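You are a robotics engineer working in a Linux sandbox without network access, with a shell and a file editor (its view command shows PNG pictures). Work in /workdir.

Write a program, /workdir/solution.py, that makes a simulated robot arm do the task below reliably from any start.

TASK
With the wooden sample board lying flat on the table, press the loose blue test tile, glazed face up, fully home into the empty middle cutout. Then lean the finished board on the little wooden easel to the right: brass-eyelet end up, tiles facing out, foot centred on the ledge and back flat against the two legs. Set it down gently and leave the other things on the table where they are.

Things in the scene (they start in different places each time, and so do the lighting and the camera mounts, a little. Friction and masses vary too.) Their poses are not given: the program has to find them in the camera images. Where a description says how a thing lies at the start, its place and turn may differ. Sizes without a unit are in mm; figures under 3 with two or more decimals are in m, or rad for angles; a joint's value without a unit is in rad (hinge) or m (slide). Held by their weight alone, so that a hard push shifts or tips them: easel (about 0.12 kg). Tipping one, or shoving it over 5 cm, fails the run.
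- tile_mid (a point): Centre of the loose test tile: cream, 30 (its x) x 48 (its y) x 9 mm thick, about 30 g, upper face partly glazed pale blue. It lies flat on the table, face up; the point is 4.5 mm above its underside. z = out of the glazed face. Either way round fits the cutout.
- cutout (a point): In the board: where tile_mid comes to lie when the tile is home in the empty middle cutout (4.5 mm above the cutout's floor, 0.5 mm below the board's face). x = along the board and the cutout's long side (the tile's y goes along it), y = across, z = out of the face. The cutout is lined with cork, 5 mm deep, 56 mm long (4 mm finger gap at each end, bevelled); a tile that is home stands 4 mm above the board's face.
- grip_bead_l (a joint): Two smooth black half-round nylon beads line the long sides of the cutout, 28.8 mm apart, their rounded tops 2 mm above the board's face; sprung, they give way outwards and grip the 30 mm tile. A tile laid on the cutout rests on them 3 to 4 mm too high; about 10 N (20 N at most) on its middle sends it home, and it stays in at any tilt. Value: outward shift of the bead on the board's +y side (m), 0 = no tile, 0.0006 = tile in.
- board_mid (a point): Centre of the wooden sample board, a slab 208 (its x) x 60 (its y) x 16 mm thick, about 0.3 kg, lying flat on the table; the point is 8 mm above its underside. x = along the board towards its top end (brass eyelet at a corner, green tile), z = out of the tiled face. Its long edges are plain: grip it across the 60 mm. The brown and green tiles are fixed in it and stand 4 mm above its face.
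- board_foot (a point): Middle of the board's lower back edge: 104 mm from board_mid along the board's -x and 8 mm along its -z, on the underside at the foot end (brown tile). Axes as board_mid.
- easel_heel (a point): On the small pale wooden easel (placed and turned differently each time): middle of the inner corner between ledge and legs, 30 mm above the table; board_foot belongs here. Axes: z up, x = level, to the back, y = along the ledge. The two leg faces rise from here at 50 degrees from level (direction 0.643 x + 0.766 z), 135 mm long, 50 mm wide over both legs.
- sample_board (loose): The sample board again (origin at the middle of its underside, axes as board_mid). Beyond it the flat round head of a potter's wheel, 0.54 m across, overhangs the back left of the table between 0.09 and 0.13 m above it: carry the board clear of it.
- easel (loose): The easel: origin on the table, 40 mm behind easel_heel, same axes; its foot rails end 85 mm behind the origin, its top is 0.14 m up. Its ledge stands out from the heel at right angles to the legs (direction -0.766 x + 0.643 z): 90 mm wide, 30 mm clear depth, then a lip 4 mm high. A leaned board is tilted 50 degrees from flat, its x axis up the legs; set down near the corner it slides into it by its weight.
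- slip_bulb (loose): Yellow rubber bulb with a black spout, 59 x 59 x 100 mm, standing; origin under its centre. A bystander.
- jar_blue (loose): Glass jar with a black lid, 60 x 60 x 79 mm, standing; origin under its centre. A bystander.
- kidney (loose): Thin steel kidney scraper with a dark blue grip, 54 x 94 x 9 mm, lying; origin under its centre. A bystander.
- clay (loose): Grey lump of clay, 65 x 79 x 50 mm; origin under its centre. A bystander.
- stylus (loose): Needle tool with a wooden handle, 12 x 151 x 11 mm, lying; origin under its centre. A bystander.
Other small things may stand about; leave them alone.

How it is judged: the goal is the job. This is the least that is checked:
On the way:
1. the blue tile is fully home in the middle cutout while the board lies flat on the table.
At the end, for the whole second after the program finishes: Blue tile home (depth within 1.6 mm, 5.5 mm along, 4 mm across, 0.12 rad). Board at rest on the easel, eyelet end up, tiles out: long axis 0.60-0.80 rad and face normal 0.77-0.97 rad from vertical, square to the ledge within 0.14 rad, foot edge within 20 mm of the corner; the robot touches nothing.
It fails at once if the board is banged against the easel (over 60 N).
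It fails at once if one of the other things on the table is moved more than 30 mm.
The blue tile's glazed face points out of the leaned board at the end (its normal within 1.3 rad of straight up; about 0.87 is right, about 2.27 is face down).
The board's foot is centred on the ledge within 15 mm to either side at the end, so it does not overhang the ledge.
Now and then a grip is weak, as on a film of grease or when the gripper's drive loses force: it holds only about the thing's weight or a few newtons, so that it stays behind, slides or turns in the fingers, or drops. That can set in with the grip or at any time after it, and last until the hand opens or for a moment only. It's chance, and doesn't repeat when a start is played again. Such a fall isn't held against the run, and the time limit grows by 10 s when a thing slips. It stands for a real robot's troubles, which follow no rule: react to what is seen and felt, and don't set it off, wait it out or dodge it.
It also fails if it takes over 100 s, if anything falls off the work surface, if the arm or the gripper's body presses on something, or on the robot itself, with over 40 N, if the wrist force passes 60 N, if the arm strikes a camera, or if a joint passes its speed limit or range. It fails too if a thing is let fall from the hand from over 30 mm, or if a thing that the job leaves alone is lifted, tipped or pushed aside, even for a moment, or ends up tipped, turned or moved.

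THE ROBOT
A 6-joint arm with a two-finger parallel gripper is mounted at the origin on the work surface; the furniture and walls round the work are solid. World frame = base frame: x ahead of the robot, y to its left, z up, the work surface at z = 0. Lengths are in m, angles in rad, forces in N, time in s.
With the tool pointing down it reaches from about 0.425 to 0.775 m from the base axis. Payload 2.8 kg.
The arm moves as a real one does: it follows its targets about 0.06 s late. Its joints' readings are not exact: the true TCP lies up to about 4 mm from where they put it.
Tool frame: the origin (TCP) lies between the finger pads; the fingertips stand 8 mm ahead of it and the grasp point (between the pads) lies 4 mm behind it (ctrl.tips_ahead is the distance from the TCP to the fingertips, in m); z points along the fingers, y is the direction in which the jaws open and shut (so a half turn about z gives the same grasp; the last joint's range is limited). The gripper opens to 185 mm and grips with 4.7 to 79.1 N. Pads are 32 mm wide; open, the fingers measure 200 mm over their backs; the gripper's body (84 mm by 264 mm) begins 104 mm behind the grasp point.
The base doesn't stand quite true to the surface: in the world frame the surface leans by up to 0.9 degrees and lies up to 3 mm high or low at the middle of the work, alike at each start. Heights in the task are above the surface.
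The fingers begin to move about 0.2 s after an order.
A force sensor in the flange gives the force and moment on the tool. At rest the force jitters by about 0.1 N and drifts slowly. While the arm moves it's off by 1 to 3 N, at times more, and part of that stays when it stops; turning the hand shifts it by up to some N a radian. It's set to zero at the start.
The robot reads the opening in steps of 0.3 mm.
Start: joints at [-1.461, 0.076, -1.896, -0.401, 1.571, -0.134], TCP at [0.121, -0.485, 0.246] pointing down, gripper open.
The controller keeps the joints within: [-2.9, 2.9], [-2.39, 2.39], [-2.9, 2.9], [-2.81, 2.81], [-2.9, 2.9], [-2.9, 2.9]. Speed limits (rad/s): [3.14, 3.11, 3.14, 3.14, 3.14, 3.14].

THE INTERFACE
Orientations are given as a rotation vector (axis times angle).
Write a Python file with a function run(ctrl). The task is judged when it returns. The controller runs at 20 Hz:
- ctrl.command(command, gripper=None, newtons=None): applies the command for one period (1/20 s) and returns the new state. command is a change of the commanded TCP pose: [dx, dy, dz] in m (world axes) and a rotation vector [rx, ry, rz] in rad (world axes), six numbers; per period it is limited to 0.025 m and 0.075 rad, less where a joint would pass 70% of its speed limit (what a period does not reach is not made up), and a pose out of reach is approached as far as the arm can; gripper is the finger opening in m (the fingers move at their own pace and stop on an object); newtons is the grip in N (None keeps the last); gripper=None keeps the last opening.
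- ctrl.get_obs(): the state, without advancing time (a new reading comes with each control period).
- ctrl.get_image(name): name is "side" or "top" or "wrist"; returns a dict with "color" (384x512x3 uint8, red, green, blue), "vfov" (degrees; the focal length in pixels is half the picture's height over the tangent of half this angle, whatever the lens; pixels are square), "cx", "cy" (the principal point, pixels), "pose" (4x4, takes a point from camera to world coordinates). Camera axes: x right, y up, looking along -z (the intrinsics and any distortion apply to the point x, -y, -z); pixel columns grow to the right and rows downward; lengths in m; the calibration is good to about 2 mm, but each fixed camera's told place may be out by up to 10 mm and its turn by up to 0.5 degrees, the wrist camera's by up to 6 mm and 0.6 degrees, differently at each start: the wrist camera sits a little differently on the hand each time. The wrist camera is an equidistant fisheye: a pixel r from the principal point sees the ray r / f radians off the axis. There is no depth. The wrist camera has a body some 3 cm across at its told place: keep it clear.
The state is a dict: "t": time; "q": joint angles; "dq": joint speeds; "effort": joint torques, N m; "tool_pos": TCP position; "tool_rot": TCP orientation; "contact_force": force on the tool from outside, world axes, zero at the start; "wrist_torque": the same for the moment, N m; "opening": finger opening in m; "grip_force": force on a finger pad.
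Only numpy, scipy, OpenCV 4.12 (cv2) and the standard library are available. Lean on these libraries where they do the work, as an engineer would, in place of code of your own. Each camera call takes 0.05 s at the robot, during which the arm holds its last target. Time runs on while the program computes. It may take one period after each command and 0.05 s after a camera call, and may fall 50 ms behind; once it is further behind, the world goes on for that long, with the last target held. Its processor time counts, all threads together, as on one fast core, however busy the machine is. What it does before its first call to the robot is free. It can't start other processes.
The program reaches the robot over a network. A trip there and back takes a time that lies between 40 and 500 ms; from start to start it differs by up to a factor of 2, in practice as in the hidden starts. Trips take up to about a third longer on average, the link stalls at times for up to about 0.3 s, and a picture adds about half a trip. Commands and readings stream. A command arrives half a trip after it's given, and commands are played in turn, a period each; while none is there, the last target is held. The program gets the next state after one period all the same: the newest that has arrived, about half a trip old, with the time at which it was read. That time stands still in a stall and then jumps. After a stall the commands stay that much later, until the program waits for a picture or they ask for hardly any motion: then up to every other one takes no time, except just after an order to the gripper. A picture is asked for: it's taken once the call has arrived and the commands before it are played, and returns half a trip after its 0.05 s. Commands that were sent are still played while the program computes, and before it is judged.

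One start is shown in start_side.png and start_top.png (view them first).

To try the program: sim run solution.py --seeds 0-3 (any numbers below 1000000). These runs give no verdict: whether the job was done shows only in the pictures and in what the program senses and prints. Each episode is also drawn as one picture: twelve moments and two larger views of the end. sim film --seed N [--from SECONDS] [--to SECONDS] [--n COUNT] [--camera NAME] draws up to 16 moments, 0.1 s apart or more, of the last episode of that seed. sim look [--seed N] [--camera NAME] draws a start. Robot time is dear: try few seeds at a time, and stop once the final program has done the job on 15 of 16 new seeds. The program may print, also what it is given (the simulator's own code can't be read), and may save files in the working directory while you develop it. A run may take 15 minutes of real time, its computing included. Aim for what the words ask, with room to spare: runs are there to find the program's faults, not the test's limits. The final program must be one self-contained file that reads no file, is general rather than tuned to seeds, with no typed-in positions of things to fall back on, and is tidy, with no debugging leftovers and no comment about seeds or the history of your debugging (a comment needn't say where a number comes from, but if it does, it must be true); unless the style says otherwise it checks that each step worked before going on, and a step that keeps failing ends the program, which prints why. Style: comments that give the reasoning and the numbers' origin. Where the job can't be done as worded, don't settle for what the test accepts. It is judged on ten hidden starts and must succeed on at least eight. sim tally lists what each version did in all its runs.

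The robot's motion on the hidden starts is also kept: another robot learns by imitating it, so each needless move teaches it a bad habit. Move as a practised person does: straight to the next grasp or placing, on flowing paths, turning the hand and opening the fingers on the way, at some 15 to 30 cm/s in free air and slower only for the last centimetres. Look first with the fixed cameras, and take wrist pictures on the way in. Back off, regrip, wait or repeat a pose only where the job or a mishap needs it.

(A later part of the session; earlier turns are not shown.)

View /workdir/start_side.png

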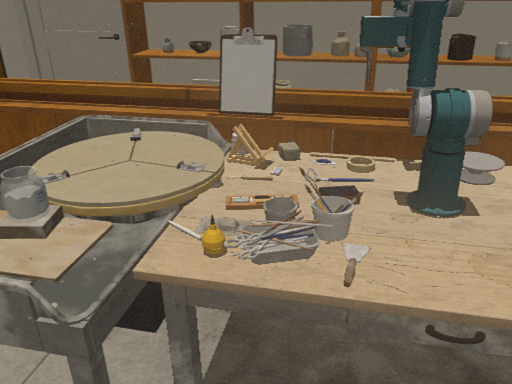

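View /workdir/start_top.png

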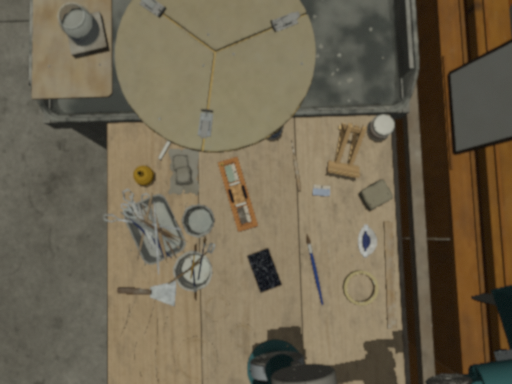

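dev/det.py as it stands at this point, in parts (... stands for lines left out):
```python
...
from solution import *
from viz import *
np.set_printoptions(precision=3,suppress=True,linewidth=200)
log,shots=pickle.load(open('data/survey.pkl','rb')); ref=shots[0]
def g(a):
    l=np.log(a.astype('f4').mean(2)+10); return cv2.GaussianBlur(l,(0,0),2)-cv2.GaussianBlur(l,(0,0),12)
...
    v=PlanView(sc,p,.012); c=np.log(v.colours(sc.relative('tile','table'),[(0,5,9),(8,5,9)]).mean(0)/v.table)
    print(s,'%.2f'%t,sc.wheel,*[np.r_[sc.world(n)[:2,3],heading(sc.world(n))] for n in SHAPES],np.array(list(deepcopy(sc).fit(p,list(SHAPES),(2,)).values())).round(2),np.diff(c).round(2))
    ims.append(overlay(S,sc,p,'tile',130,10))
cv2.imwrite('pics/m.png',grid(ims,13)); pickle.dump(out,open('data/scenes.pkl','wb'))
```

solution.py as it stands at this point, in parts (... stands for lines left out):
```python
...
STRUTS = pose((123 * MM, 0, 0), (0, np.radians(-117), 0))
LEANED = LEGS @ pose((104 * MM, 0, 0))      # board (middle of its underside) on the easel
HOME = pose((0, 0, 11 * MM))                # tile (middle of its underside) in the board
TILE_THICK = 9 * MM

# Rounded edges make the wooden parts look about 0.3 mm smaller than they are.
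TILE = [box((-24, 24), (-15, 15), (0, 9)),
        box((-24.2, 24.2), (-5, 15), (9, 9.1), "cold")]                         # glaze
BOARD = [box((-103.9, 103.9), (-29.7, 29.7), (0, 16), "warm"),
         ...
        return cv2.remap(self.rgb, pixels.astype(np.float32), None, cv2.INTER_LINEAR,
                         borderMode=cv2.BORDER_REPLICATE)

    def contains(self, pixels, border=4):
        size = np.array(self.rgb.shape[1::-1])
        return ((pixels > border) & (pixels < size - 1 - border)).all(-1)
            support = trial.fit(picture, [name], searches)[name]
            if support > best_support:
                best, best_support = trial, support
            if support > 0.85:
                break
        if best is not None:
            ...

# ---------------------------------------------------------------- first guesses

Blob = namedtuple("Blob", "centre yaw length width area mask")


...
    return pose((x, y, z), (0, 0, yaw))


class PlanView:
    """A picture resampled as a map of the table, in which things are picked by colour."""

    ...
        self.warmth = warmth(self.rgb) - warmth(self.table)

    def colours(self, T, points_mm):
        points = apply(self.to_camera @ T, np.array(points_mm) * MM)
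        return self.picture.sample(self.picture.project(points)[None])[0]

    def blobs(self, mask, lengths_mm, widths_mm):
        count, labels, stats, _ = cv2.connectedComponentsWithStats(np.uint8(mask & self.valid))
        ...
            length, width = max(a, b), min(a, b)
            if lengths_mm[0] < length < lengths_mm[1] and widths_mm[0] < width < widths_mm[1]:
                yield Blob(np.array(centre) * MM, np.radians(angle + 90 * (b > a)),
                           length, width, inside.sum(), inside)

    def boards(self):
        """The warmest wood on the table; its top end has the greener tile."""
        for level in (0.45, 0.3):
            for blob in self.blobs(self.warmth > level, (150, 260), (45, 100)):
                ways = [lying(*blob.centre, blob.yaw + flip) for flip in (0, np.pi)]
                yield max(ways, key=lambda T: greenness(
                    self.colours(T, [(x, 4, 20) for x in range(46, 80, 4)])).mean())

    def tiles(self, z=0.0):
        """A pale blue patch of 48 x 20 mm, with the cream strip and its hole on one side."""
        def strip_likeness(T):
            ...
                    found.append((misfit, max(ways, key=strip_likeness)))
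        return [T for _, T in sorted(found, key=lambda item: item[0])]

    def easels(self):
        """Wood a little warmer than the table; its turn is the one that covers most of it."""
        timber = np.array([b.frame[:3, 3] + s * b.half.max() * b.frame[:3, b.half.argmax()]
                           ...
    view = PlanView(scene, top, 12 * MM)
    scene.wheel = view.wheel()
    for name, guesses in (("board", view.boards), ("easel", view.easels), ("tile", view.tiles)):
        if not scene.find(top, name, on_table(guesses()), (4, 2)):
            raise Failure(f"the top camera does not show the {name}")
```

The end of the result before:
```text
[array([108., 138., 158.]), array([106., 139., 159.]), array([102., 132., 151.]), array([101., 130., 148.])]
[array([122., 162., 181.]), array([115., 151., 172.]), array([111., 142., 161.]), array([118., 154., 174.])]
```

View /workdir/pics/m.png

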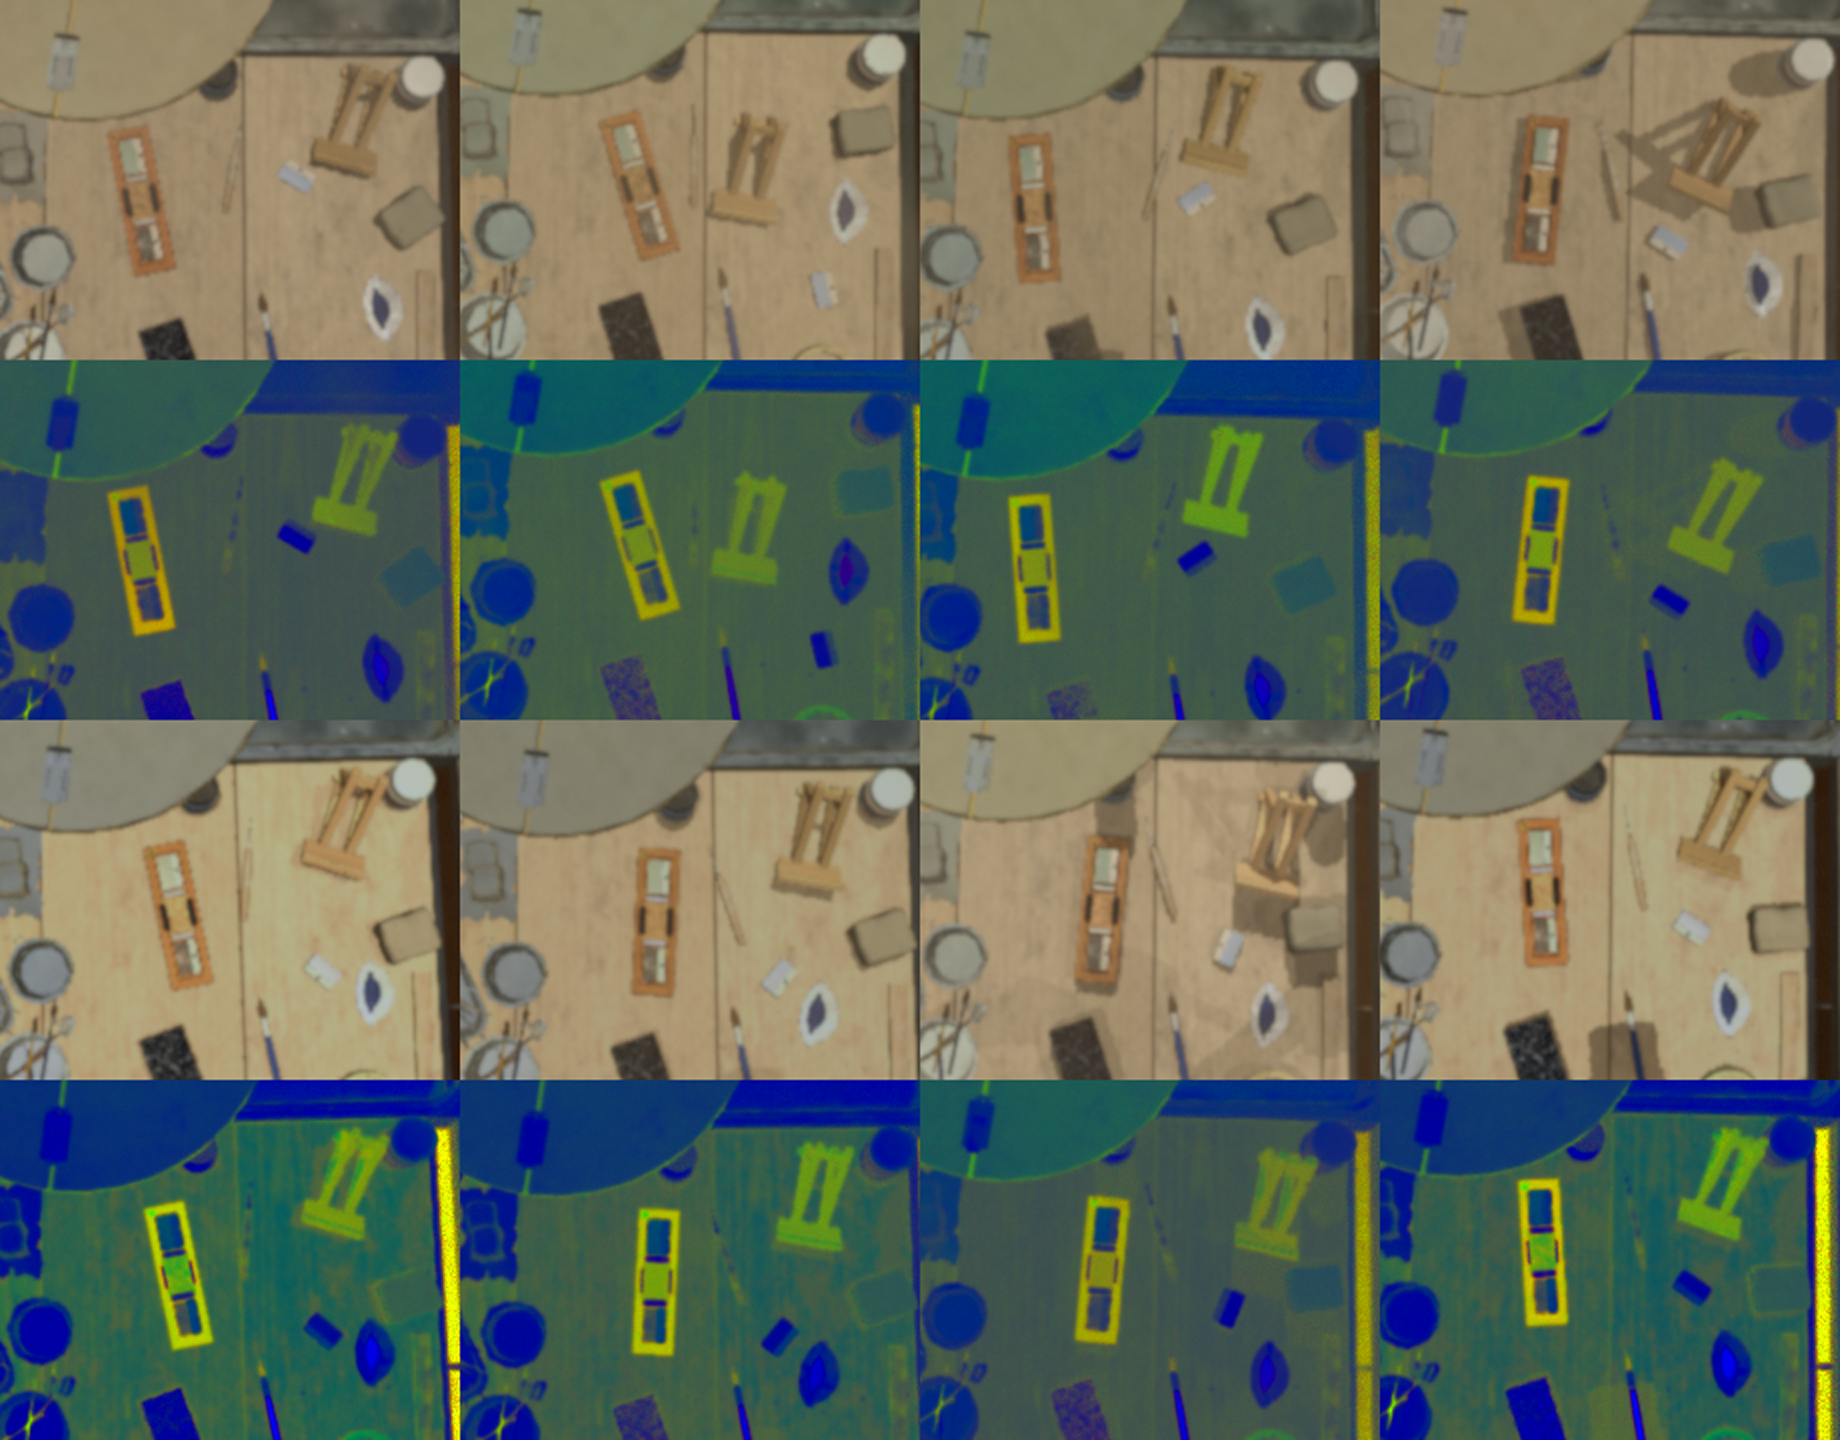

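```bash
cd /workdir; python3 - <<'E'
s=open('dev/p2_shapes.py').read()
s=s.replace("TILE = [box((-24, 24), (-15, 15), (0, 9)),",'TILE = [box((-24, 24), (-15, 15), (0, 9), "cold"),')
s=s.replace("TILE_THICK = 9 * MM","HALF_TURN = pose(rotvec=(0, 0, np.pi))")
open('dev/p2_shapes.py','w').write(s)
s=open('dev/p3_vision.py').read()
s=s.replace('''    def contains(''','''    def colours(self, to_camera, points_mm):
        return self.sample(self.project(apply(to_camera, np.array(points_mm) * MM))[None])[0]

    def contains(''').replace("if support > 0.85","if support > 0.8")
open('dev/p3_vision.py','w').write(s)
s=open('dev/p4_detect.py').read()
s=s.replace("for level in (0.45, 0.3):","for level in (0.45, 0.3, 0.2, 0.13):    # haze can halve the contrast")
s=s.replace('''        points = apply(self.to_camera @ T, np.array(points_mm) * MM)
        return self.picture.sample(self.picture.project(points)[None])[0]
''','''        return self.picture.colours(self.to_camera @ T, points_mm)
''')
s=s.replace('length width area mask','length width mask').replace("length, width, inside.sum(), inside)","length, width, inside)")
s=s.replace('''class PlanView:''','''def strip_likeness(picture, to_camera):
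    """How much a tile's -y side looks like its unglazed strip, which has a dark hole."""
    strip, glaze = (picture.colours(to_camera, [(x, y, 9) for x in (0, -6, 6, -14, 14)])
                    for y in (-10.5, 10.5))
    hole = np.log((strip[1:3].mean(1).min() + 4) / (strip[0].mean() + 4))
    return 2 * hole - warmth(glaze).mean() - 0.5 * warmth(strip).mean()


class PlanView:''')
i=s.index("    def tiles(");j=s.index("    def easels(")
s=s[:i]+'''    def tiles(self):
        """A pale, cold patch amid wood: the glaze or, when glare whitens it, the whole tile."""
        fixed = apply(self.scene.relative("board", "table"), [b.frame[:3, 3] for b in BOARD[1:]])
        around = [(33 * np.cos(a), 27 * np.sin(a), 9) for a in np.arange(12) * np.pi / 6]
        pale = self.rgb[..., 2] > 0.4 * self.table[2]       # true of it even in shadow
        found = []
        for level in (0.16, 0.25, 0.4, 0.55):
            for blob in self.blobs(pale & (self.warmth < -level), (36, 60), (14, 39)):
                if np.linalg.norm(fixed[:, :2] - blob.centre, axis=1).min() < 12 * MM:
                    continue
                off_middle = pose((0, -np.clip((29 - blob.width) / 2, 0, 5) * MM, 0))
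                T = max((lying(*blob.centre, blob.yaw + flip) @ off_middle for flip in (0, np.pi)),
                        key=lambda T: strip_likeness(self.picture, self.to_camera @ T))
                cold_around = np.maximum(warmth(self.table) - warmth(self.colours(T, around)), 0)
                filled = blob.mask.sum() * (self.CELL / MM) ** 2 / (blob.length * blob.width)
                found.append((2 * cold_around.mean() + abs(blob.length - 47) / 40 - filled, T))
        return [T for _, T in sorted(found, key=lambda item: item[0])[:4]]

'''+s[j:]
s=s.replace("on_table(guesses()), (4, 2))",'on_table(guesses()), (2, 2) if name == "tile" else (4, 2))')
open('dev/p4_detect.py','w').write(s)
E
cat > dev/p5_plan.py <<'E'
# ---------------------------------------------------------------- planning

# Link lengths, fitted to the arm's own joint and TCP readings.
SHOULDER, UPPER_ARM, FOREARM = 0.2636, 0.3639, 0.2775
SIDE_STEP, WRIST_LINK, TOOL_LENGTH = 0.0668, 0.2123, 0.2717
# The wrist link meets the forearm at about q4 = -2.8, which rules out pointing the hand
# square at the leaned board. The elbow is kept within angles that were tried and are free.
JOINT_LIMITS = np.array([2.7, 2.2, 2.62, 2.5, 2.7, 2.7])
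CLUTTER_TOP = 0.085     # the jars near the work are about 80 mm tall
DOWN = pose(rotvec=(np.pi, 0, 0))


def joints(T):
    """Joint angles for a tool pose, elbow up as at the start."""
    axis = T[:3, 2]
    wrist = T[:3, 3] - TOOL_LENGTH * axis
    q1 = np.arctan2(wrist[1], wrist[0]) - np.arcsin(min(SIDE_STEP / np.hypot(*wrist[:2]), 1))
    ahead, left = np.array([[np.cos(q1), np.sin(q1), 0], [-np.sin(q1), np.cos(q1), 0]])
    pitch = np.arctan2(-axis[2], axis @ ahead)
    link = np.sin(pitch) * ahead + np.cos(pitch) * UP
    reach = wrist - WRIST_LINK * link - SHOULDER * UP
    x, z = reach @ ahead, reach[2]
    bend = np.arccos(np.clip((x * x + z * z - UPPER_ARM ** 2 - FOREARM ** 2)
                             / (2 * UPPER_ARM * FOREARM), -1, 1))
    q2 = np.arctan2(x, z) - np.arctan2(FOREARM * np.sin(bend), UPPER_ARM + FOREARM * np.cos(bend))
    return np.array([q1, q2, -bend, pitch - q2 - bend, np.pi / 2 + np.arcsin(axis @ left),
                     np.arctan2(-link @ T[:3, 1], link @ T[:3, 0])])


def reachable(T):
    return bool(np.all(np.abs(joints(T)) < JOINT_LIMITS))


def edge_points(boxes, spacing):
    points = []
    for b, axis, si, sj in product(boxes, range(3), (-1, 1), (-1, 1)):
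        along = np.linspace(-1, 1, 2 + int(2 * b.half[axis] / spacing))
        unit = np.roll([(a, si, sj) for a in along], axis, axis=1)
        points.append(apply(b.frame, unit * b.half))
    return np.unique(np.vstack(points).round(5), axis=0)


def gap_to(b, points):
    """Distance from a box to the nearest of some points; negative if one is inside."""
    beyond = np.abs(apply(inverse(b.frame), points)) - b.half
    worst = np.maximum(np.maximum(beyond[:, 0], beyond[:, 1]), beyond[:, 2]).min()
    return worst if worst < 0 else np.sqrt((np.maximum(beyond, 0) ** 2 @ np.ones(3)).min())


BODY = [hand_shape(0)[0], box((50, 100), (-25, 25), (-227, -177))]      # with the camera
BODY_POINTS = edge_points(BODY, 25 * MM)
EASEL_POINTS = edge_points(EASEL, 9 * MM)
LOAD_POINTS = {name: edge_points(SHAPES[name][:1], 30 * MM) for name in ("tile", "board")}

Load = namedtuple("Load", "name in_hand")


class Obstacles:
    """The easel and the wheel: the two things that stand as high as the gripper's body."""

    def __init__(self, scene):
        self.to_table = inverse(scene.world("table"))
        self.easel = apply(scene.relative("easel", "table"), EASEL_POINTS)
        self.wheel = scene.wheel

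    def wheel_gap(self, points):
        out = np.hypot(*(points[:, :2] - self.wheel).T) - WHEEL_RADIUS
        off = np.maximum(points[:, 2] - WHEEL_TOP, WHEEL_BOTTOM - points[:, 2])
        return np.maximum(out, off).min()

    def clearance(self, hand, opening, load=None):
        hand = self.to_table @ hand
        easel, body = apply(inverse(hand), self.easel), apply(hand, BODY_POINTS)
        back = opening / 2 / MM + 8
        fingers = box((-16, 16), (-back, back), (-108, 8))
        # The fingers are placed by sight, so they may pass 4 mm closer than the body.
        gaps = [gap_to(BODY[0], easel), gap_to(fingers, easel) + 4 * MM,
                self.wheel_gap(body), body[:, 2].min() - CLUTTER_TOP]
        if load:
            T = hand @ load.in_hand
            gaps += [gap_to(SHAPES[load.name][0], apply(inverse(T), self.easel)),
                     self.wheel_gap(apply(T, LOAD_POINTS[load.name]))]
        return min(gaps)

    def route(self, start, end, opening, leave, arrive, load=None):
        """The lowest clear arc between two poses; `leave` and `arrive` are its least lifts."""
        ends = [min(self.clearance(T, opening, load), 15 * MM) for T in (start, end)]
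        shares = np.linspace(0, 1, 16)[1:-1]
        wanted = np.interp(shares, (0, 0.15, 0.4, 0.6, 0.85, 1),
                           (ends[0], ends[0], max(ends), max(ends), ends[1], ends[1])) - 2 * MM
        lifts = sorted(product((0, 0.04, 0.09, 0.16, 0.25), repeat=2), key=sum)
        turns = ((0.1, 0.9), (0.4, 0.95), (0.05, 0.6))      # all the way, late, early
        for (more_leave, more_arrive), turn in product(lifts, turns):
            path = arc(start, end, (leave + more_leave) * UP, (arrive + more_arrive) * UP, turn)
            if all(self.clearance(T, opening, load) > gap and reachable(T)
                   for T, gap in zip(map(path, shares), wanted)):
                return path
        raise Failure("no path clears the easel and the wheel")


def arc(start, end, leave=None, arrive=None, turn=(0, 1)):
    """A Bezier path as a function of 0..1; the hand turns within the `turn` part of it."""
    a, d = start[:3, 3], end[:3, 3]
    b = a + ((d - a) / 3 if leave is None else leave)
    c = d + ((a - d) / 3 if arrive is None else arrive)
    rotvec = turn_of(end @ inverse(start))

    def path(s):
        share = s if turn == (0, 1) else smoothstep((s - turn[0]) / (turn[1] - turn[0]))
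        T = pose(rotvec=share * rotvec) @ start
        T[:3, 3] = (1 - s) ** 3 * a + 3 * s * (1 - s) * ((1 - s) * b + s * c) + s ** 3 * d
        return T
    return path


def backed(hand, distance):
    """The hand drawn back along its fingers."""
    return hand @ pose((0, 0, -distance))


def grip_pose(lowest, yaw=0.0, pitch=0.0, along=0.0):
    """The hand in a thing's frame, with its lowest fingertip corner at height `lowest`.

    With a positive pitch the gripper's body leans towards the camera's side.
    """
    height = lowest + PAD_HALF * abs(np.sin(pitch))
    return backed(lying(0, 0, yaw) @ pose((along, 0, height), (0, pitch, 0)) @ DOWN, TIPS)


Grip = namedtuple("Grip", "hand width opening")     # `hand` is in the thing's frame

# A tile that rests on the beads stands 7 to 8 mm above the board's face and they stand
# 2 mm above it, so the fingers can take its upper 5.5 mm.
TILE_GRIP_HEIGHT = 3.5 * MM
ON_BEADS = HOME @ pose((0, 0, 4 * MM))


def laying_pose(board, in_hand):
    """The hand that lays a held tile on the beads, whichever way round suits the wrist."""
    ways = [board @ ON_BEADS @ turn @ inverse(in_hand) for turn in (np.eye(4), HALF_TURN)]
    return min(ways, key=lambda T: abs(joints(T)[5] - 0.4))


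def choose_tile_grip(scene, lowest=TILE_GRIP_HEIGHT):
    """The plainest grip that has room both where the tile lies and at the cutout."""
    obstacles = Obstacles(scene)
    tile, board = scene.world("tile"), scene.world("board")
    options = []
    for quarter, pitch, along in product(range(4), (0, 8, -8, 15, -15, 22, -22), (0, 8, -8)):
        width = (30, 48)[quarter % 2] * MM
        # Leaning pads touch with one corner only, which has to reach further down.
        hand = grip_pose(lowest - min(abs(pitch) / 10, 1.5) * MM, quarter * np.pi / 2,
                         np.radians(pitch), (along - 0.4 * pitch) * MM)
        turn = abs(heading(inverse(board) @ tile @ hand) + 0.5)     # the arm comes from the right
        cost = 0.4 * turn + 1.5 * (quarter % 2) + abs(pitch) / 6 + abs(along) / 12
        options.append((cost, Grip(hand, width, width + 8 * MM)))
    best, best_room = None, 1 * MM
    for _, grip in sorted(options, key=lambda option: option[0]):
        pick, lay = tile @ grip.hand, laying_pose(board, inverse(grip.hand))
        if reachable(pick) and reachable(lay):
            # At the cutout the hand's height is known to a millimetre.
            room = min(obstacles.clearance(pick, grip.opening),
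                       obstacles.clearance(lay, grip.opening) + 4 * MM)
            if room > 7 * MM:
                return grip
            if room > best_room:
                best, best_room = grip, room
    if best is None:
        raise Failure("the gripper has no room to take the tile")
    return best


def choose_board_grip(scene):
    """A grip that leans towards the board's top end and so shares out the 50 degrees.

    More lean spares the wrist at the easel but brings the gripper's body nearer to the
    wheel; gripping below the middle wins that room back at the price of some torque.
    """
    obstacles = Obstacles(scene)
    board, leaned = scene.world("board"), scene.world("easel") @ LEANED
    options = sorted(product((20, 16, 12, 24, 28, 8, 32), (0, -8, -16, -24, -32, -40, 10)),
                     key=lambda option: abs(option[0] - 19) / 6 + abs(option[1]) / 8)
    for room, (pitch, along) in product((12 * MM, 4 * MM), options):
        grip = Grip(grip_pose(2.5 * MM, 0, np.radians(pitch), (along - 4) * MM), 60 * MM, 72 * MM)
        poses = [backed(T @ grip.hand, back) for T in (board, leaned) for back in (0, 0.03)]
        if all(reachable(T) and obstacles.clearance(T, grip.opening) > room for T in poses):
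            return grip
    raise Failure("no grip on the board reaches both it and the easel")


E
cat dev/p[0-9]_*.py > solution.py; python3 dev/det.py > data/det.txt; grep -v '\[1\. ' data/det.txt
cat > dev/plan.py <<'E'
import pickle,time,sys
sys.path.insert(0,'.')
from solution import *
np.set_printoptions(precision=2,suppress=True,linewidth=200)
log,_=pickle.load(open('data/survey.pkl','rb'))
print(max(np.abs(joints(pose(l['tool_pos'],l['tool_rot']))-l['q']).max() for l in log))
a=arc(lying(.45,-.08,-.2,.17)@DOWN,lying(.55,-.15,-.2,.15)@pose(rotvec=(0,-.873,0))@DOWN); print(min(joints(a(s))[2] for s in np.linspace(0,1,20)))
for s,sc in pickle.load(open('data/scenes.pkl','rb')).items():
    ob=Obstacles(sc); r=[s]; t=time.time()
    try:
        g=choose_tile_grip(sc); pk=sc.world('tile')@g.hand; ly=laying_pose(sc.world('board'),inverse(g.hand))
        r+=['w%d p%.0f a%.0f room %.0f %.0f'%(g.width*1e3,np.degrees(np.arcsin(-g.hand[2,0])),inverse(g.hand)[0,3]*1e3,ob.clearance(pk,g.opening)*1e3,ob.clearance(ly,g.opening)*1e3),joints(pk)[[2,3,5]],joints(ly)[[5]]]
        p=ob.route(pk,backed(ly,.008),g.width,.04,.03,Load('tile',inverse(g.hand))); r+=['top %.3f'%max(p(u)[2,3] for u in np.linspace(0,1,20))]
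    except Failure as e: r+=['*****',e]
    r+=['t%.2f |'%(time.time()-t)]; t=time.time()
    try:
        g=choose_board_grip(sc); pk=sc.world('board')@g.hand; ly=sc.world('easel')@LEANED@g.hand
        r+=['p%.0f a%.0f room %.0f %.0f'%(np.degrees(np.arcsin(-g.hand[2,0])),g.hand[0,3]*1e3,ob.clearance(pk,g.opening)*1e3,ob.clearance(ly,g.opening)*1e3),joints(ly)[2:4]]
        p=ob.route(pk,shifted(ly,.025*UP),g.width,.06,.03,Load('board',inverse(g.hand))); r+=['top %.3f'%max(p(u)[2,3] for u in np.linspace(0,1,20))]
    except Failure as e: r+=['*****',e]
    print(*r,'t%.2f'%(time.time()-t))
E
python3 dev/plan.py
```

View /workdir/pics/m.png

```text
0 0.06 [0.876 0.136] [ 0.46  -0.126 -1.398] [ 0.487  0.037 -0.294] [ 0.555 -0.15  -0.242] [0.98 0.92 0.96] [0.15 0.27]
3 0.06 [0.876 0.144] [ 0.402 -0.141 -0.243] [0.494 0.098 0.048] [ 0.553 -0.185 -0.409] [0.97 0.91 0.95] [0.15 0.27]
4 0.06 [0.876 0.14 ] [ 0.444 -0.191  1.047] [ 0.503  0.049 -0.256] [ 0.568 -0.211 -0.413] [0.95 0.91 0.94] [0.13 0.26]
5 0.06 [0.88 0.14] [ 0.417 -0.085 -3.028] [ 0.497  0.072 -0.134] [ 0.475 -0.175 -0.447] [0.88 0.91 0.88] [0.13 0.27]
8 0.06 [0.88  0.136] [ 0.409 -0.193 -2.299] [0.497 0.009 0.166] [ 0.576 -0.214 -0.358] [0.92 0.91 0.93] [0.12 0.27]
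10 0.06 [0.876 0.14 ] [ 0.456 -0.137 -0.176] [0.483 0.111 0.191] [ 0.514 -0.157 -0.301] [0.99 0.94 0.94] [0.13 0.27]
15 0.07 [0.88  0.144] [ 0.455 -0.165 -1.568] [0.488 0.036 0.171] [ 0.564 -0.194 -0.189] [0.84 0.9  0.9 ] [0.13 0.26]
16 0.07 [0.876 0.14 ] [ 0.417 -0.132 -0.04 ] [ 0.478  0.057 -0.171] [ 0.492 -0.185 -0.25 ] [0.99 0.91 0.94] [0.15 0.27]
18 0.06 [0.88 0.14] [ 0.484 -0.113 -1.344] [ 0.499  0.034 -0.248] [ 0.56  -0.148 -0.289] [0.99 0.94 0.95] [0.15 0.28]
20 0.06 [0.876 0.14 ] [ 0.449 -0.183  0.069] [ 0.505  0.048 -0.188] [ 0.561 -0.213 -0.182] [0.95 0.89 0.84] [0.11 0.26]
22 0.07 [0.876 0.14 ] [ 0.44  -0.098  1.606] [0.496 0.091 0.091] [ 0.513 -0.152 -0.209] [0.88 0.91 0.86] [0.14 0.27]
24 0.06 [0.876 0.144] [ 0.502 -0.083 -0.352] [0.478 0.072 0.003] [ 0.546 -0.142 -0.434] [0.84 0.94 0.96] [0.1  0.26]
25 0.09 [0.876 0.136] [ 0.44  -0.185  2.758] [ 0.492 -0.004 -0.087] [ 0.544 -0.236 -0.221] [0.99 0.91 0.8 ] [0.1  0.27]
30 0.06 [0.88 0.14] [ 0.466 -0.075 -0.969] [0.475 0.026 0.048] [ 0.5   -0.186 -0.427] [0.98 0.91 0.94] [0.16 0.28]
32 0.06 [0.876 0.14 ] [ 0.537 -0.225  2.638] [ 0.5    0.018 -0.112] [ 0.516 -0.141 -0.269] [0.84 0.91 0.96] [0.14 0.24]
34 0.06 [0.876 0.144] [ 0.446 -0.164  2.299] [0.471 0.052 0.092] [ 0.574 -0.203 -0.193] [0.99 0.91 0.87] [0.14 0.27]
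35 0.06 [0.876 0.14 ] [ 0.49 -0.08 -0.06] [0.474 0.064 0.259] [ 0.534 -0.181 -0.205] [0.99 0.91 0.89] [0.15 0.25]
37 0.06 [0.876 0.14 ] [ 0.51  -0.105 -2.612] [0.492 0.066 0.119] [ 0.573 -0.125 -0.447] [0.99 0.91 0.99] [0.17 0.28]
49 0.06 [0.876 0.14 ] [ 0.461 -0.106  2.184] [ 0.492  0.058 -0.04 ] [ 0.454 -0.195 -0.175] [0.99 0.91 0.85] [0.17 0.27]
50 0.06 [0.876 0.14 ] [ 0.499 -0.109  0.458] [0.509 0.037 0.277] [ 0.507 -0.19  -0.284] [0.99 0.9  0.92] [0.15 0.28]
51 0.07 [0.876 0.14 ] [ 0.464 -0.193 -2.169] [0.514 0.018 0.069] [ 0.571 -0.217 -0.356] [0.92 0.91 0.95] [0.14 0.28]
63 0.06 [0.876 0.14 ] [ 0.417 -0.115  2.151] [0.503 0.038 0.068] [ 0.494 -0.144 -0.441] [0.99 0.91 0.96] [0.16 0.25]
64 0.06 [0.876 0.144] [ 0.451 -0.103  1.273] [0.501 0.055 0.049] [ 0.52  -0.181 -0.337] [0.84 0.92 0.98] [0.13 0.25]
65 0.06 [0.876 0.14 ] [ 0.426 -0.189  1.606] [ 0.477  0.033 -0.164] [ 0.562 -0.158 -0.448] [0.97 0.91 0.94] [0.15 0.27]
69 0.06 [0.876 0.144] [ 0.442 -0.104 -0.219] [0.493 0.08  0.141] [ 0.537 -0.147 -0.327] [0.99 0.91 0.95] [0.16 0.26]
70 0.06 [0.88  0.136] [ 0.44  -0.161  0.81 ] [0.498 0.05  0.272] [ 0.521 -0.186 -0.456] [0.99 0.92 0.87] [0.15 0.24]
71 0.06 [0.88  0.144] [ 0.343 -0.239  0.228] [0.491 0.02  0.294] [ 0.47  -0.126 -0.176] [0.98 0.9  0.96] [0.12 0.25]
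72 0.06 [0.876 0.14 ] [ 0.408 -0.142 -3.069] [0.501 0.085 0.204] [ 0.514 -0.161 -0.438] [0.95 0.91 0.94] [0.13 0.27]
77 0.06 [0.876 0.144] [ 0.421 -0.176  1.617] [ 0.499  0.06  -0.095] [ 0.558 -0.205 -0.419] [0.98 0.91 0.88] [0.07 0.28]
79 0.06 [0.876 0.14 ] [ 0.51  -0.133 -0.957] [0.494 0.094 0.095] [ 0.576 -0.157 -0.23 ] [0.99 0.91 0.94] [0.13 0.27]
81 0.06 [0.88  0.144] [ 0.425 -0.106  0.27 ] [0.478 0.068 0.071] [ 0.485 -0.16  -0.42 ] [0.98 0.89 0.93] [0.14 0.27]
82 0.06 [0.876 0.14 ] [ 0.463 -0.11  -1.949] [0.509 0.101 0.288] [ 0.55  -0.111 -0.37 ] [0.91 0.91 0.98] [0.14 0.26]
83 0.06 [0.876 0.14 ] [ 0.455 -0.171  1.244] [ 0.495  0.079 -0.105] [ 0.521 -0.172 -0.356] [0.98 0.91 0.97] [0.14 0.26]
86 0.06 [0.876 0.144] [ 0.416 -0.133 -2.113] [ 0.487  0.049 -0.074] [ 0.5   -0.175 -0.41 ] [0.99 0.92 0.94] [0.13 0.27]
88 0.06 [0.876 0.14 ] [ 0.42  -0.112 -0.374] [0.505 0.062 0.124] [ 0.498 -0.171 -0.266] [0.99 0.91 0.95] [0.16 0.28]
0.0005157388304093402
-2.5719547318202225
0 w30 p-0 a0 room 28 40 [-2.35 -1.41  0.99] [0.23] top 0.050 t0.01 | p16 a-2 room 10 7 [-2.21 -2.08] top 0.160 t0.03
1 w30 p-0 a-0 room 25 50 [-2.27 -1.35  1.08] [-0.33] top 0.049 t0.01 | p20 a-1 room 18 7 [-2.12 -1.87] top 0.205 t0.07
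2 w48 p-0 a-0 room 8 5 [-2.1  -1.22  0.21] [1.77] top 0.050 t0.01 | p20 a-1 room 9 7 [-2.09 -1.85] top 0.162 t0.03
3 w30 p-0 a0 room 35 50 [-2.53 -1.57 -0.25] [0.02] top 0.052 t0.01 | p20 a-1 room 18 7 [-2.15 -1.89] ***** no path clears the easel and the wheel t0.07
4 w30 p-0 a-0 room 34 30 [-2.32 -1.39  1.55] [0.22] top 0.050 t0.01 | p12 a-2 room 7 7 [-2.1  -2.14] top 0.159 t0.03
5 w30 p-0 a-0 room 35 50 [-2.53 -1.57 -0.47] [0.14] top 0.047 t0.01 | p20 a-1 room 12 7 [-2.43 -2.15] top 0.145 t0.02
6 w30 p-0 a-0 room 26 50 [-2.33 -1.4   1.41] [0.08] top 0.046 t0.01 | p20 a-1 room 18 7 [-2.18 -1.92] top 0.202 t0.06
7 w30 p-0 a0 room 18 46 [-2.45 -1.5   1.13] [0.16] top 0.048 t0.01 | p16 a-2 room 14 7 [-2.37 -2.21] top 0.145 t0.03
8 w30 p-0 a-0 room 34 50 [-2.43 -1.48 -1.43] [-0.28] top 0.049 t0.01 | p20 a-1 room 18 7 [-2.03 -1.79] top 0.160 t0.03
9 w48 p-0 a-0 room 12 5 [-2.38 -1.44 -0.19] [1.45] top 0.046 t0.01 | p20 a-1 room 18 7 [-2.37 -2.06] ***** no path clears the easel and the wheel t0.07
10 w30 p-0 a0 room 15 50 [-2.35 -1.41 -0.26] [-0.1] top 0.049 t0.01 | p20 a-1 room 18 7 [-2.32 -2.03] top 0.173 t0.05
11 w30 p-0 a0 room 35 21 [-2.25 -1.34  0.74] [0.22] top 0.048 t0.01 | p8 a-3 room 7 7 [-2.1  -2.29] top 0.157 t0.03
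12 w30 p-0 a0 room 12 50 [-2.45 -1.5  -1.26] [0.01] top 0.047 t0.01 | p20 a-1 room 9 7 [-2.36 -2.08] top 0.159 t0.03
13 w30 p15 a-0 room 10 16 [-1.6  -0.61 -0.66] [0.14] top 0.069 t0.02 | p20 a-1 room 9 7 [-2.24 -1.97] ***** no path clears the easel and the wheel t0.07
14 w30 p-0 a0 room 11 50 [-2.09 -1.21  1.52] [-0.26] top 0.063 t0.01 | p20 a-1 room 18 7 [-2.49 -2.16] top 0.162 t0.03
15 w30 p-0 a0 room 34 50 [-2.32 -1.39  1.08] [-0.23] top 0.050 t0.01 | p20 a-1 room 18 7 [-2.11 -1.83] top 0.162 t0.03
16 w30 p-0 a0 room 35 50 [-2.48 -1.53 -0.42] [0.15] top 0.047 t0.01 | p20 a-1 room 18 7 [-2.36 -2.06] top 0.145 t0.03
17 w30 p-0 a-0 room 35 40 [-2.48 -1.53 -0.61] [-0.01] top 0.048 t0.01 | p16 a-2 room 8 7 [-2.19 -2.05] top 0.145 t0.02
18 w30 p-0 a0 room 24 38 [-2.27 -1.35  0.99] [0.19] top 0.047 t0.01 | p16 a-2 room 7 7 [-2.18 -2.07] top 0.157 t0.03
19 w48 p-0 a8 room 14 5 [-2.09 -1.22  1.55] [1.77] top 0.046 t0.01 | ***** no grip on the board reaches both it and the easel t0.03
20 w30 p-0 a0 room 35 36 [-2.32 -1.38 -0.59] [0.15] top 0.050 t0.01 | p16 a-2 room 5 7 [-2.12 -1.96] top 0.205 t0.06
21 ***** the gripper has no room to take the tile t0.03 | p12 a-2 room 7 7 [-2.39 -2.45] top 0.143 t0.02
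22 w30 p-0 a-0 room 16 50 [-2.44 -1.49  1.17] [-0.04] top 0.048 t0.01 | p20 a-1 room 18 7 [-2.33 -2.03] ***** no path clears the easel and the wheel t0.07
23 w30 p-0 a0 room 28 20 [-2.48 -1.53  0.22] [0.17] top 0.048 t0.01 | p16 a-18 room 5 7 [-2.46 -2.42] top 0.147 t0.03
24 w30 p-0 a0 room 19 49 [-2.23 -1.32  0.06] [0.01] top 0.049 t0.01 | p20 a-1 room 18 7 [-2.22 -1.95] top 0.162 t0.03
25 w30 p-0 a-0 room 35 50 [-2.34 -1.41 -0.15] [-0.06] top 0.049 t0.01 | p20 a-1 room 15 7 [-2.12 -1.82] top 0.147 t0.03
26 w30 p-0 a0 room 22 50 [-2.31 -1.38  0.69] [-0.16] top 0.048 t0.01 | p20 a-1 room 18 7 [-2.23 -1.96] top 0.161 t0.03
27 w30 p-0 a0 room 35 50 [-2.25 -1.34 -0.16] [0.06] top 0.047 t0.01 | p20 a-1 room 10 7 [-2.06 -1.83] top 0.159 t0.03
28 w30 p-0 a-0 room 35 17 [-2.2  -1.3  -0.54] [0.23] top 0.045 t0.01 | p8 a-11 room 11 7 [-2.09 -2.24] top 0.134 t0.03
29 w30 p-0 a-0 room 24 50 [-2.2  -1.3   0.27] [-0.33] top 0.049 t0.01 | p20 a-1 room 18 7 [-2.12 -1.86] top 0.173 t0.05
30 w30 p-0 a0 room 35 50 [-2.36 -1.42  0.67] [-0.13] top 0.045 t0.01 | p20 a-1 room 18 7 [-2.33 -2.05] top 0.156 t0.03
31 w30 p-0 a-0 room 26 50 [-2.23 -1.32  0.46] [-0.34] top 0.046 t0.01 | p20 a-1 room 18 7 [-2.13 -1.88] ***** no path clears the easel and the wheel t0.07
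32 w48 p-0 a-0 room 12 5 [-1.95 -1.12  1.56] [1.58] top 0.149 t0.04 | p20 a-1 room 9 7 [-2.33 -2.05] top 0.157 t0.03
33 w30 p-0 a-0 room 35 50 [-2.43 -1.49 -0.64] [0.12] top 0.048 t0.01 | p20 a-1 room 9 7 [-2.06 -1.81] top 0.159 t0.03
34 w30 p-0 a-0 room 34 50 [-2.35 -1.41  0.35] [-0.12] top 0.051 t0.01 | p20 a-1 room 18 7 [-2.06 -1.79] top 0.163 t0.03
35 w30 p-0 a0 room 28 50 [-2.27 -1.35 -0.24] [-0.26] top 0.050 t0.01 | p20 a-1 room 18 7 [-2.23 -1.93] top 0.148 t0.03
36 w30 p-0 a0 room 35 50 [-2.46 -1.51  0.19] [-0.04] top 0.047 t0.01 | p20 a-1 room 17 7 [-2.07 -1.8 ] top 0.145 t0.03
37 w30 p-0 a-0 room 7 50 [-2.18 -1.28 -0.86] [-0.12] top 0.050 t0.01 | p20 a-1 room 18 7 [-2.13 -1.87] ***** no path clears the easel and the wheel t0.07
38 w30 p-0 a0 room 28 30 [-2.27 -1.35 -0.49] [0.07] top 0.048 t0.01 | p12 a-2 room 8 7 [-2.21 -2.24] top 0.158 t0.03
39 w48 p22 a19 room 1 8 [-1.81 -0.7   0.87] [1.5] top 0.052 t0.04 | p20 a-1 room 14 7 [-2.1  -1.85] ***** no path clears the easel and the wheel t0.07
40 w30 p-0 a0 room 35 44 [-2.48 -1.52  1.84] [0.26] top 0.050 t0.01 | p16 a-2 room 13 7 [-2.24 -2.12] top 0.147 t0.03
41 w48 p-0 a-0 room 11 5 [-2.05 -1.18  0.16] [1.39] top 0.050 t0.01 | p20 a-1 room 18 7 [-2.05 -1.79] ***** no path clears the easel and the wheel t0.07
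42 w30 p-0 a-0 room 34 11 [-2.02 -1.17 -1.59] [-0.07] top 0.161 t0.07 | p24 a-1 room 7 7 [-2.56 -2.12] top 0.164 t0.03
43 w30 p-0 a8 room 8 50 [-2.17 -1.26  1.09] [-0.22] top 0.051 t0.01 | p20 a-1 room 18 7 [-2.12 -1.86] ***** no path clears the easel and the wheel t0.07
44 w30 p-0 a0 room 33 50 [-2.49 -1.53 -1.52] [-0.33] top 0.049 t0.01 | p20 a-1 room 18 7 [-2.32 -2.04] top 0.161 t0.03
45 w30 p-0 a0 room 35 50 [-2.42 -1.48  0.27] [-0.25] top 0.046 t0.01 | p20 a-1 room 18 7 [-2.33 -2.04] ***** no path clears the easel and the wheel t0.07
46 w30 p-0 a0 room 35 50 [-2.36 -1.42 -1.28] [-0.19] top 0.049 t0.01 | p20 a-1 room 18 7 [-2.14 -1.87] ***** no path clears the easel and the wheel t0.07
47 w30 p-0 a0 room 13 34 [-2.43 -1.48 -0.07] [0.2] ***** no path clears the easel and the wheel t0.04 | p12 a-2 room 12 7 [-2.44 -2.46] top 0.159 t0.03
48 w30 p-0 a0 room 25 50 [-2.31 -1.38  1.43] [-0.07] top 0.048 t0.01 | p20 a-1 room 18 7 [-2.17 -1.91] top 0.204 t0.06
49 w30 p-0 a-0 room 18 50 [-2.36 -1.42  0.59] [0.02] top 0.051 t0.01 | p20 a-1 room 18 7 [-2.49 -2.13] top 0.149 t0.02
50 w48 p-0 a-0 room 10 5 [-2.22 -1.31  0.77] [1.24] top 0.049 t0.01 | p20 a-1 room 18 7 [-2.31 -2.02] top 0.161 t0.03
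51 w30 p-0 a-0 room 34 50 [-2.25 -1.33 -1.5 ] [-0.16] top 0.050 t0.01 | p20 a-1 room 14 7 [-2.05 -1.8 ] ***** no path clears the easel and the wheel t0.07
52 w48 p-0 a-0 room 15 5 [-2.51 -1.55  0.34] [1.77] top 0.050 t0.01 | p16 a-10 room 9 7 [-2.53 -2.48] top 0.155 t0.03
53 w48 p-8 a4 room 11 5 [-1.89 -1.05  1.75] [1.49] top 0.049 t0.02 | p20 a-1 room 18 7 [-2.12 -1.86] top 0.173 t0.05
54 w48 p-0 a8 room 13 5 [-2.15 -1.26  0.07] [1.18] top 0.047 t0.01 | p20 a-1 room 18 7 [-2.1  -1.83] top 0.158 t0.03
55 w30 p-0 a0 room 35 48 [-2.33 -1.4  -0.06] [0.19] top 0.046 t0.01 | p20 a-1 room 8 7 [-2.35 -2.03] ***** no path clears the easel and the wheel t0.07
56 w30 p-0 a-0 room 35 50 [-2.42 -1.47  0.78] [-0.2] top 0.048 t0.01 | p20 a-1 room 18 7 [-2.15 -1.88] ***** no path clears the easel and the wheel t0.07
57 w30 p-0 a-0 room 34 50 [-2.26 -1.34  0.54] [-0.31] top 0.046 t0.01 | p20 a-1 room 18 7 [-2.3  -2.02] top 0.157 t0.03
58 w30 p-0 a-0 room 13 50 [-2.5  -1.55  0.38] [-0.] top 0.048 t0.01 | p20 a-1 room 18 7 [-2.46 -2.19] ***** no path clears the easel and the wheel t0.07
59 w30 p-0 a0 room 35 50 [-2.51 -1.57  0.68] [-0.07] top 0.045 t0.01 | p20 a-1 room 18 7 [-2.27 -1.96] top 0.143 t0.03
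60 w30 p-0 a-0 room 35 50 [-2.36 -1.41 -0.8 ] [-0.4] top 0.051 t0.01 | p20 a-1 room 18 7 [-2.12 -1.83] ***** no path clears the easel and the wheel t0.07
61 w48 p-0 a-0 room 12 5 [-2.16 -1.26  0.2 ] [1.45] top 0.051 t0.01 | p20 a-1 room 18 7 [-2.14 -1.85] ***** no path clears the easel and the wheel t0.07
62 w30 p-0 a0 room 35 50 [-2.25 -1.34 -0.11] [0.03] top 0.048 t0.01 | p20 a-1 room 9 7 [-2.09 -1.82] top 0.146 t0.03
63 w30 p-0 a-0 room 27 50 [-2.51 -1.55  0.57] [-0.12] top 0.049 t0.01 | p20 a-1 room 18 7 [-2.4  -2.12] top 0.147 t0.02
64 w30 p-0 a-0 room 25 50 [-2.4  -1.45  1.5 ] [-0.07] top 0.050 t0.01 | p20 a-1 room 18 7 [-2.27 -1.99] ***** no path clears the easel and the wheel t0.07
65 w30 p-0 a-0 room 35 50 [-2.38 -1.44  0.97] [0.09] top 0.050 t0.01 | p20 a-1 room 18 7 [-2.14 -1.88] top 0.161 t0.03
66 w48 p-0 a-0 room 21 5 [-2.23 -1.31 -0.21] [1.49] top 0.051 t0.01 | p20 a-1 room 18 7 [-2.18 -1.91] ***** no path clears the easel and the wheel t0.07
67 w30 p-0 a-0 room 35 49 [-2.4  -1.45 -0.78] [0.17] top 0.050 t0.01 | p20 a-1 room 18 7 [-2.11 -1.86] top 0.206 t0.06
68 w30 p-0 a0 room 35 50 [-2.43 -1.49 -1.06] [-0.07] top 0.047 t0.01 | p20 a-1 room 18 7 [-2.27 -2.  ] top 0.238 t0.07
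69 w30 p-0 a0 room 35 50 [-2.43 -1.48 -0.16] [-0.11] top 0.051 t0.01 | p20 a-1 room 18 7 [-2.25 -1.97] ***** no path clears the easel and the wheel t0.07
70 w30 p-0 a0 room 16 50 [-2.38 -1.43 -1.3 ] [-0.31] top 0.051 t0.01 | p20 a-1 room 18 7 [-2.26 -1.98] top 0.162 t0.03
71 w30 p-0 a0 room 34 18 [-2.56 -1.61 -0.99] [-0.39] top 0.090 t0.03 | p20 a-1 room 15 7 [-2.51 -2.22] top 0.162 t0.03
72 w30 p-0 a-0 room 35 50 [-2.51 -1.55 -0.56] [-0.17] top 0.050 t0.01 | p20 a-1 room 18 7 [-2.31 -2.04] ***** no path clears the easel and the wheel t0.07
73 w30 p-0 a0 room 29 50 [-2.4  -1.46  1.59] [0.24] top 0.047 t0.01 | p20 a-1 room 9 7 [-2.25 -1.98] top 0.159 t0.03
74 w30 p-0 a-0 room 29 50 [-2.23 -1.32  1.51] [-0.13] top 0.047 t0.01 | p20 a-1 room 18 7 [-2.06 -1.81] ***** no path clears the easel and the wheel t0.07
75 w48 p-0 a-0 room 9 16 [-2.07 -1.2   1.12] [1.55] top 0.060 t0.01 | p20 a-1 room 18 7 [-2.43 -2.11] top 0.145 t0.03
76 w30 p-0 a8 room 9 50 [-2.1  -1.23 -0.26] [-0.13] top 0.048 t0.01 | p20 a-1 room 18 7 [-2.07 -1.79] ***** no path clears the easel and the wheel t0.07
77 w30 p-0 a-0 room 35 50 [-2.42 -1.47  0.98] [0.08] top 0.048 t0.01 | p20 a-1 room 10 7 [-2.11 -1.86] top 0.160 t0.03
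78 w48 p-0 a-0 room 23 5 [-2.03 -1.17  1.23] [1.24] top 0.046 t0.01 | p20 a-1 room 18 7 [-2.46 -2.19] top 0.158 t0.03
79 w30 p-0 a0 room 13 50 [-2.16 -1.27  0.58] [-0.04] top 0.047 t0.01 | p20 a-1 room 18 7 [-2.1  -1.85] ***** no path clears the easel and the wheel t0.07
80 w30 p-0 a-0 room 30 50 [-2.36 -1.42  0.03] [-0.24] top 0.044 t0.01 | p20 a-1 room 18 7 [-2.28 -2.01] ***** no path clears the easel and the wheel t0.07
81 w30 p-0 a0 room 21 50 [-2.49 -1.52 -0.67] [-0.07] top 0.056 t0.01 | p20 a-1 room 18 7 [-2.42 -2.13] top 0.154 t0.03
82 w30 p-0 a-0 room 19 50 [-2.35 -1.41 -1.56] [-0.22] top 0.049 t0.01 | p20 a-1 room 12 7 [-2.23 -1.96] ***** no path clears the easel and the wheel t0.07
83 w48 p-0 a-0 room 17 5 [-2.31 -1.38 -0.17] [1.7] top 0.047 t0.01 | p20 a-1 room 16 7 [-2.28 -2.01] ***** no path clears the easel and the wheel t0.07
84 w48 p-0 a-0 room 18 5 [-2.29 -1.37  0.04] [1.29] top 0.047 t0.01 | p20 a-1 room 18 7 [-2.25 -1.99] top 0.203 t0.06
85 w30 p-0 a-0 room 35 50 [-2.5  -1.55 -0.99] [-0.11] top 0.050 t0.01 | p20 a-1 room 18 7 [-2.18 -1.9 ] top 0.148 t0.03
86 w30 p-0 a0 room 26 50 [-2.49 -1.54  1.65] [0.04] top 0.048 t0.01 | p20 a-1 room 18 7 [-2.34 -2.07] top 0.146 t0.03
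87 w48 p-0 a-0 room 11 5 [-1.97 -1.14 -1.55] [1.62] top 0.150 t0.02 | p20 a-1 room 18 7 [-2.24 -1.98] ***** no path clears the easel and the wheel t0.07
88 w30 p-0 a0 room 35 50 [-2.5  -1.54 -0.04] [-0.13] top 0.048 t0.01 | p20 a-1 room 18 7 [-2.36 -2.06] ***** no path clears the easel and the wheel t0.07
89 w30 p-0 a-0 room 35 26 [-2.4  -1.46  0.21] [0.26] top 0.048 t0.01 | p8 a-3 room 12 7 [-2.17 -2.34] ***** no path clears the easel and the wheel t0.07
```

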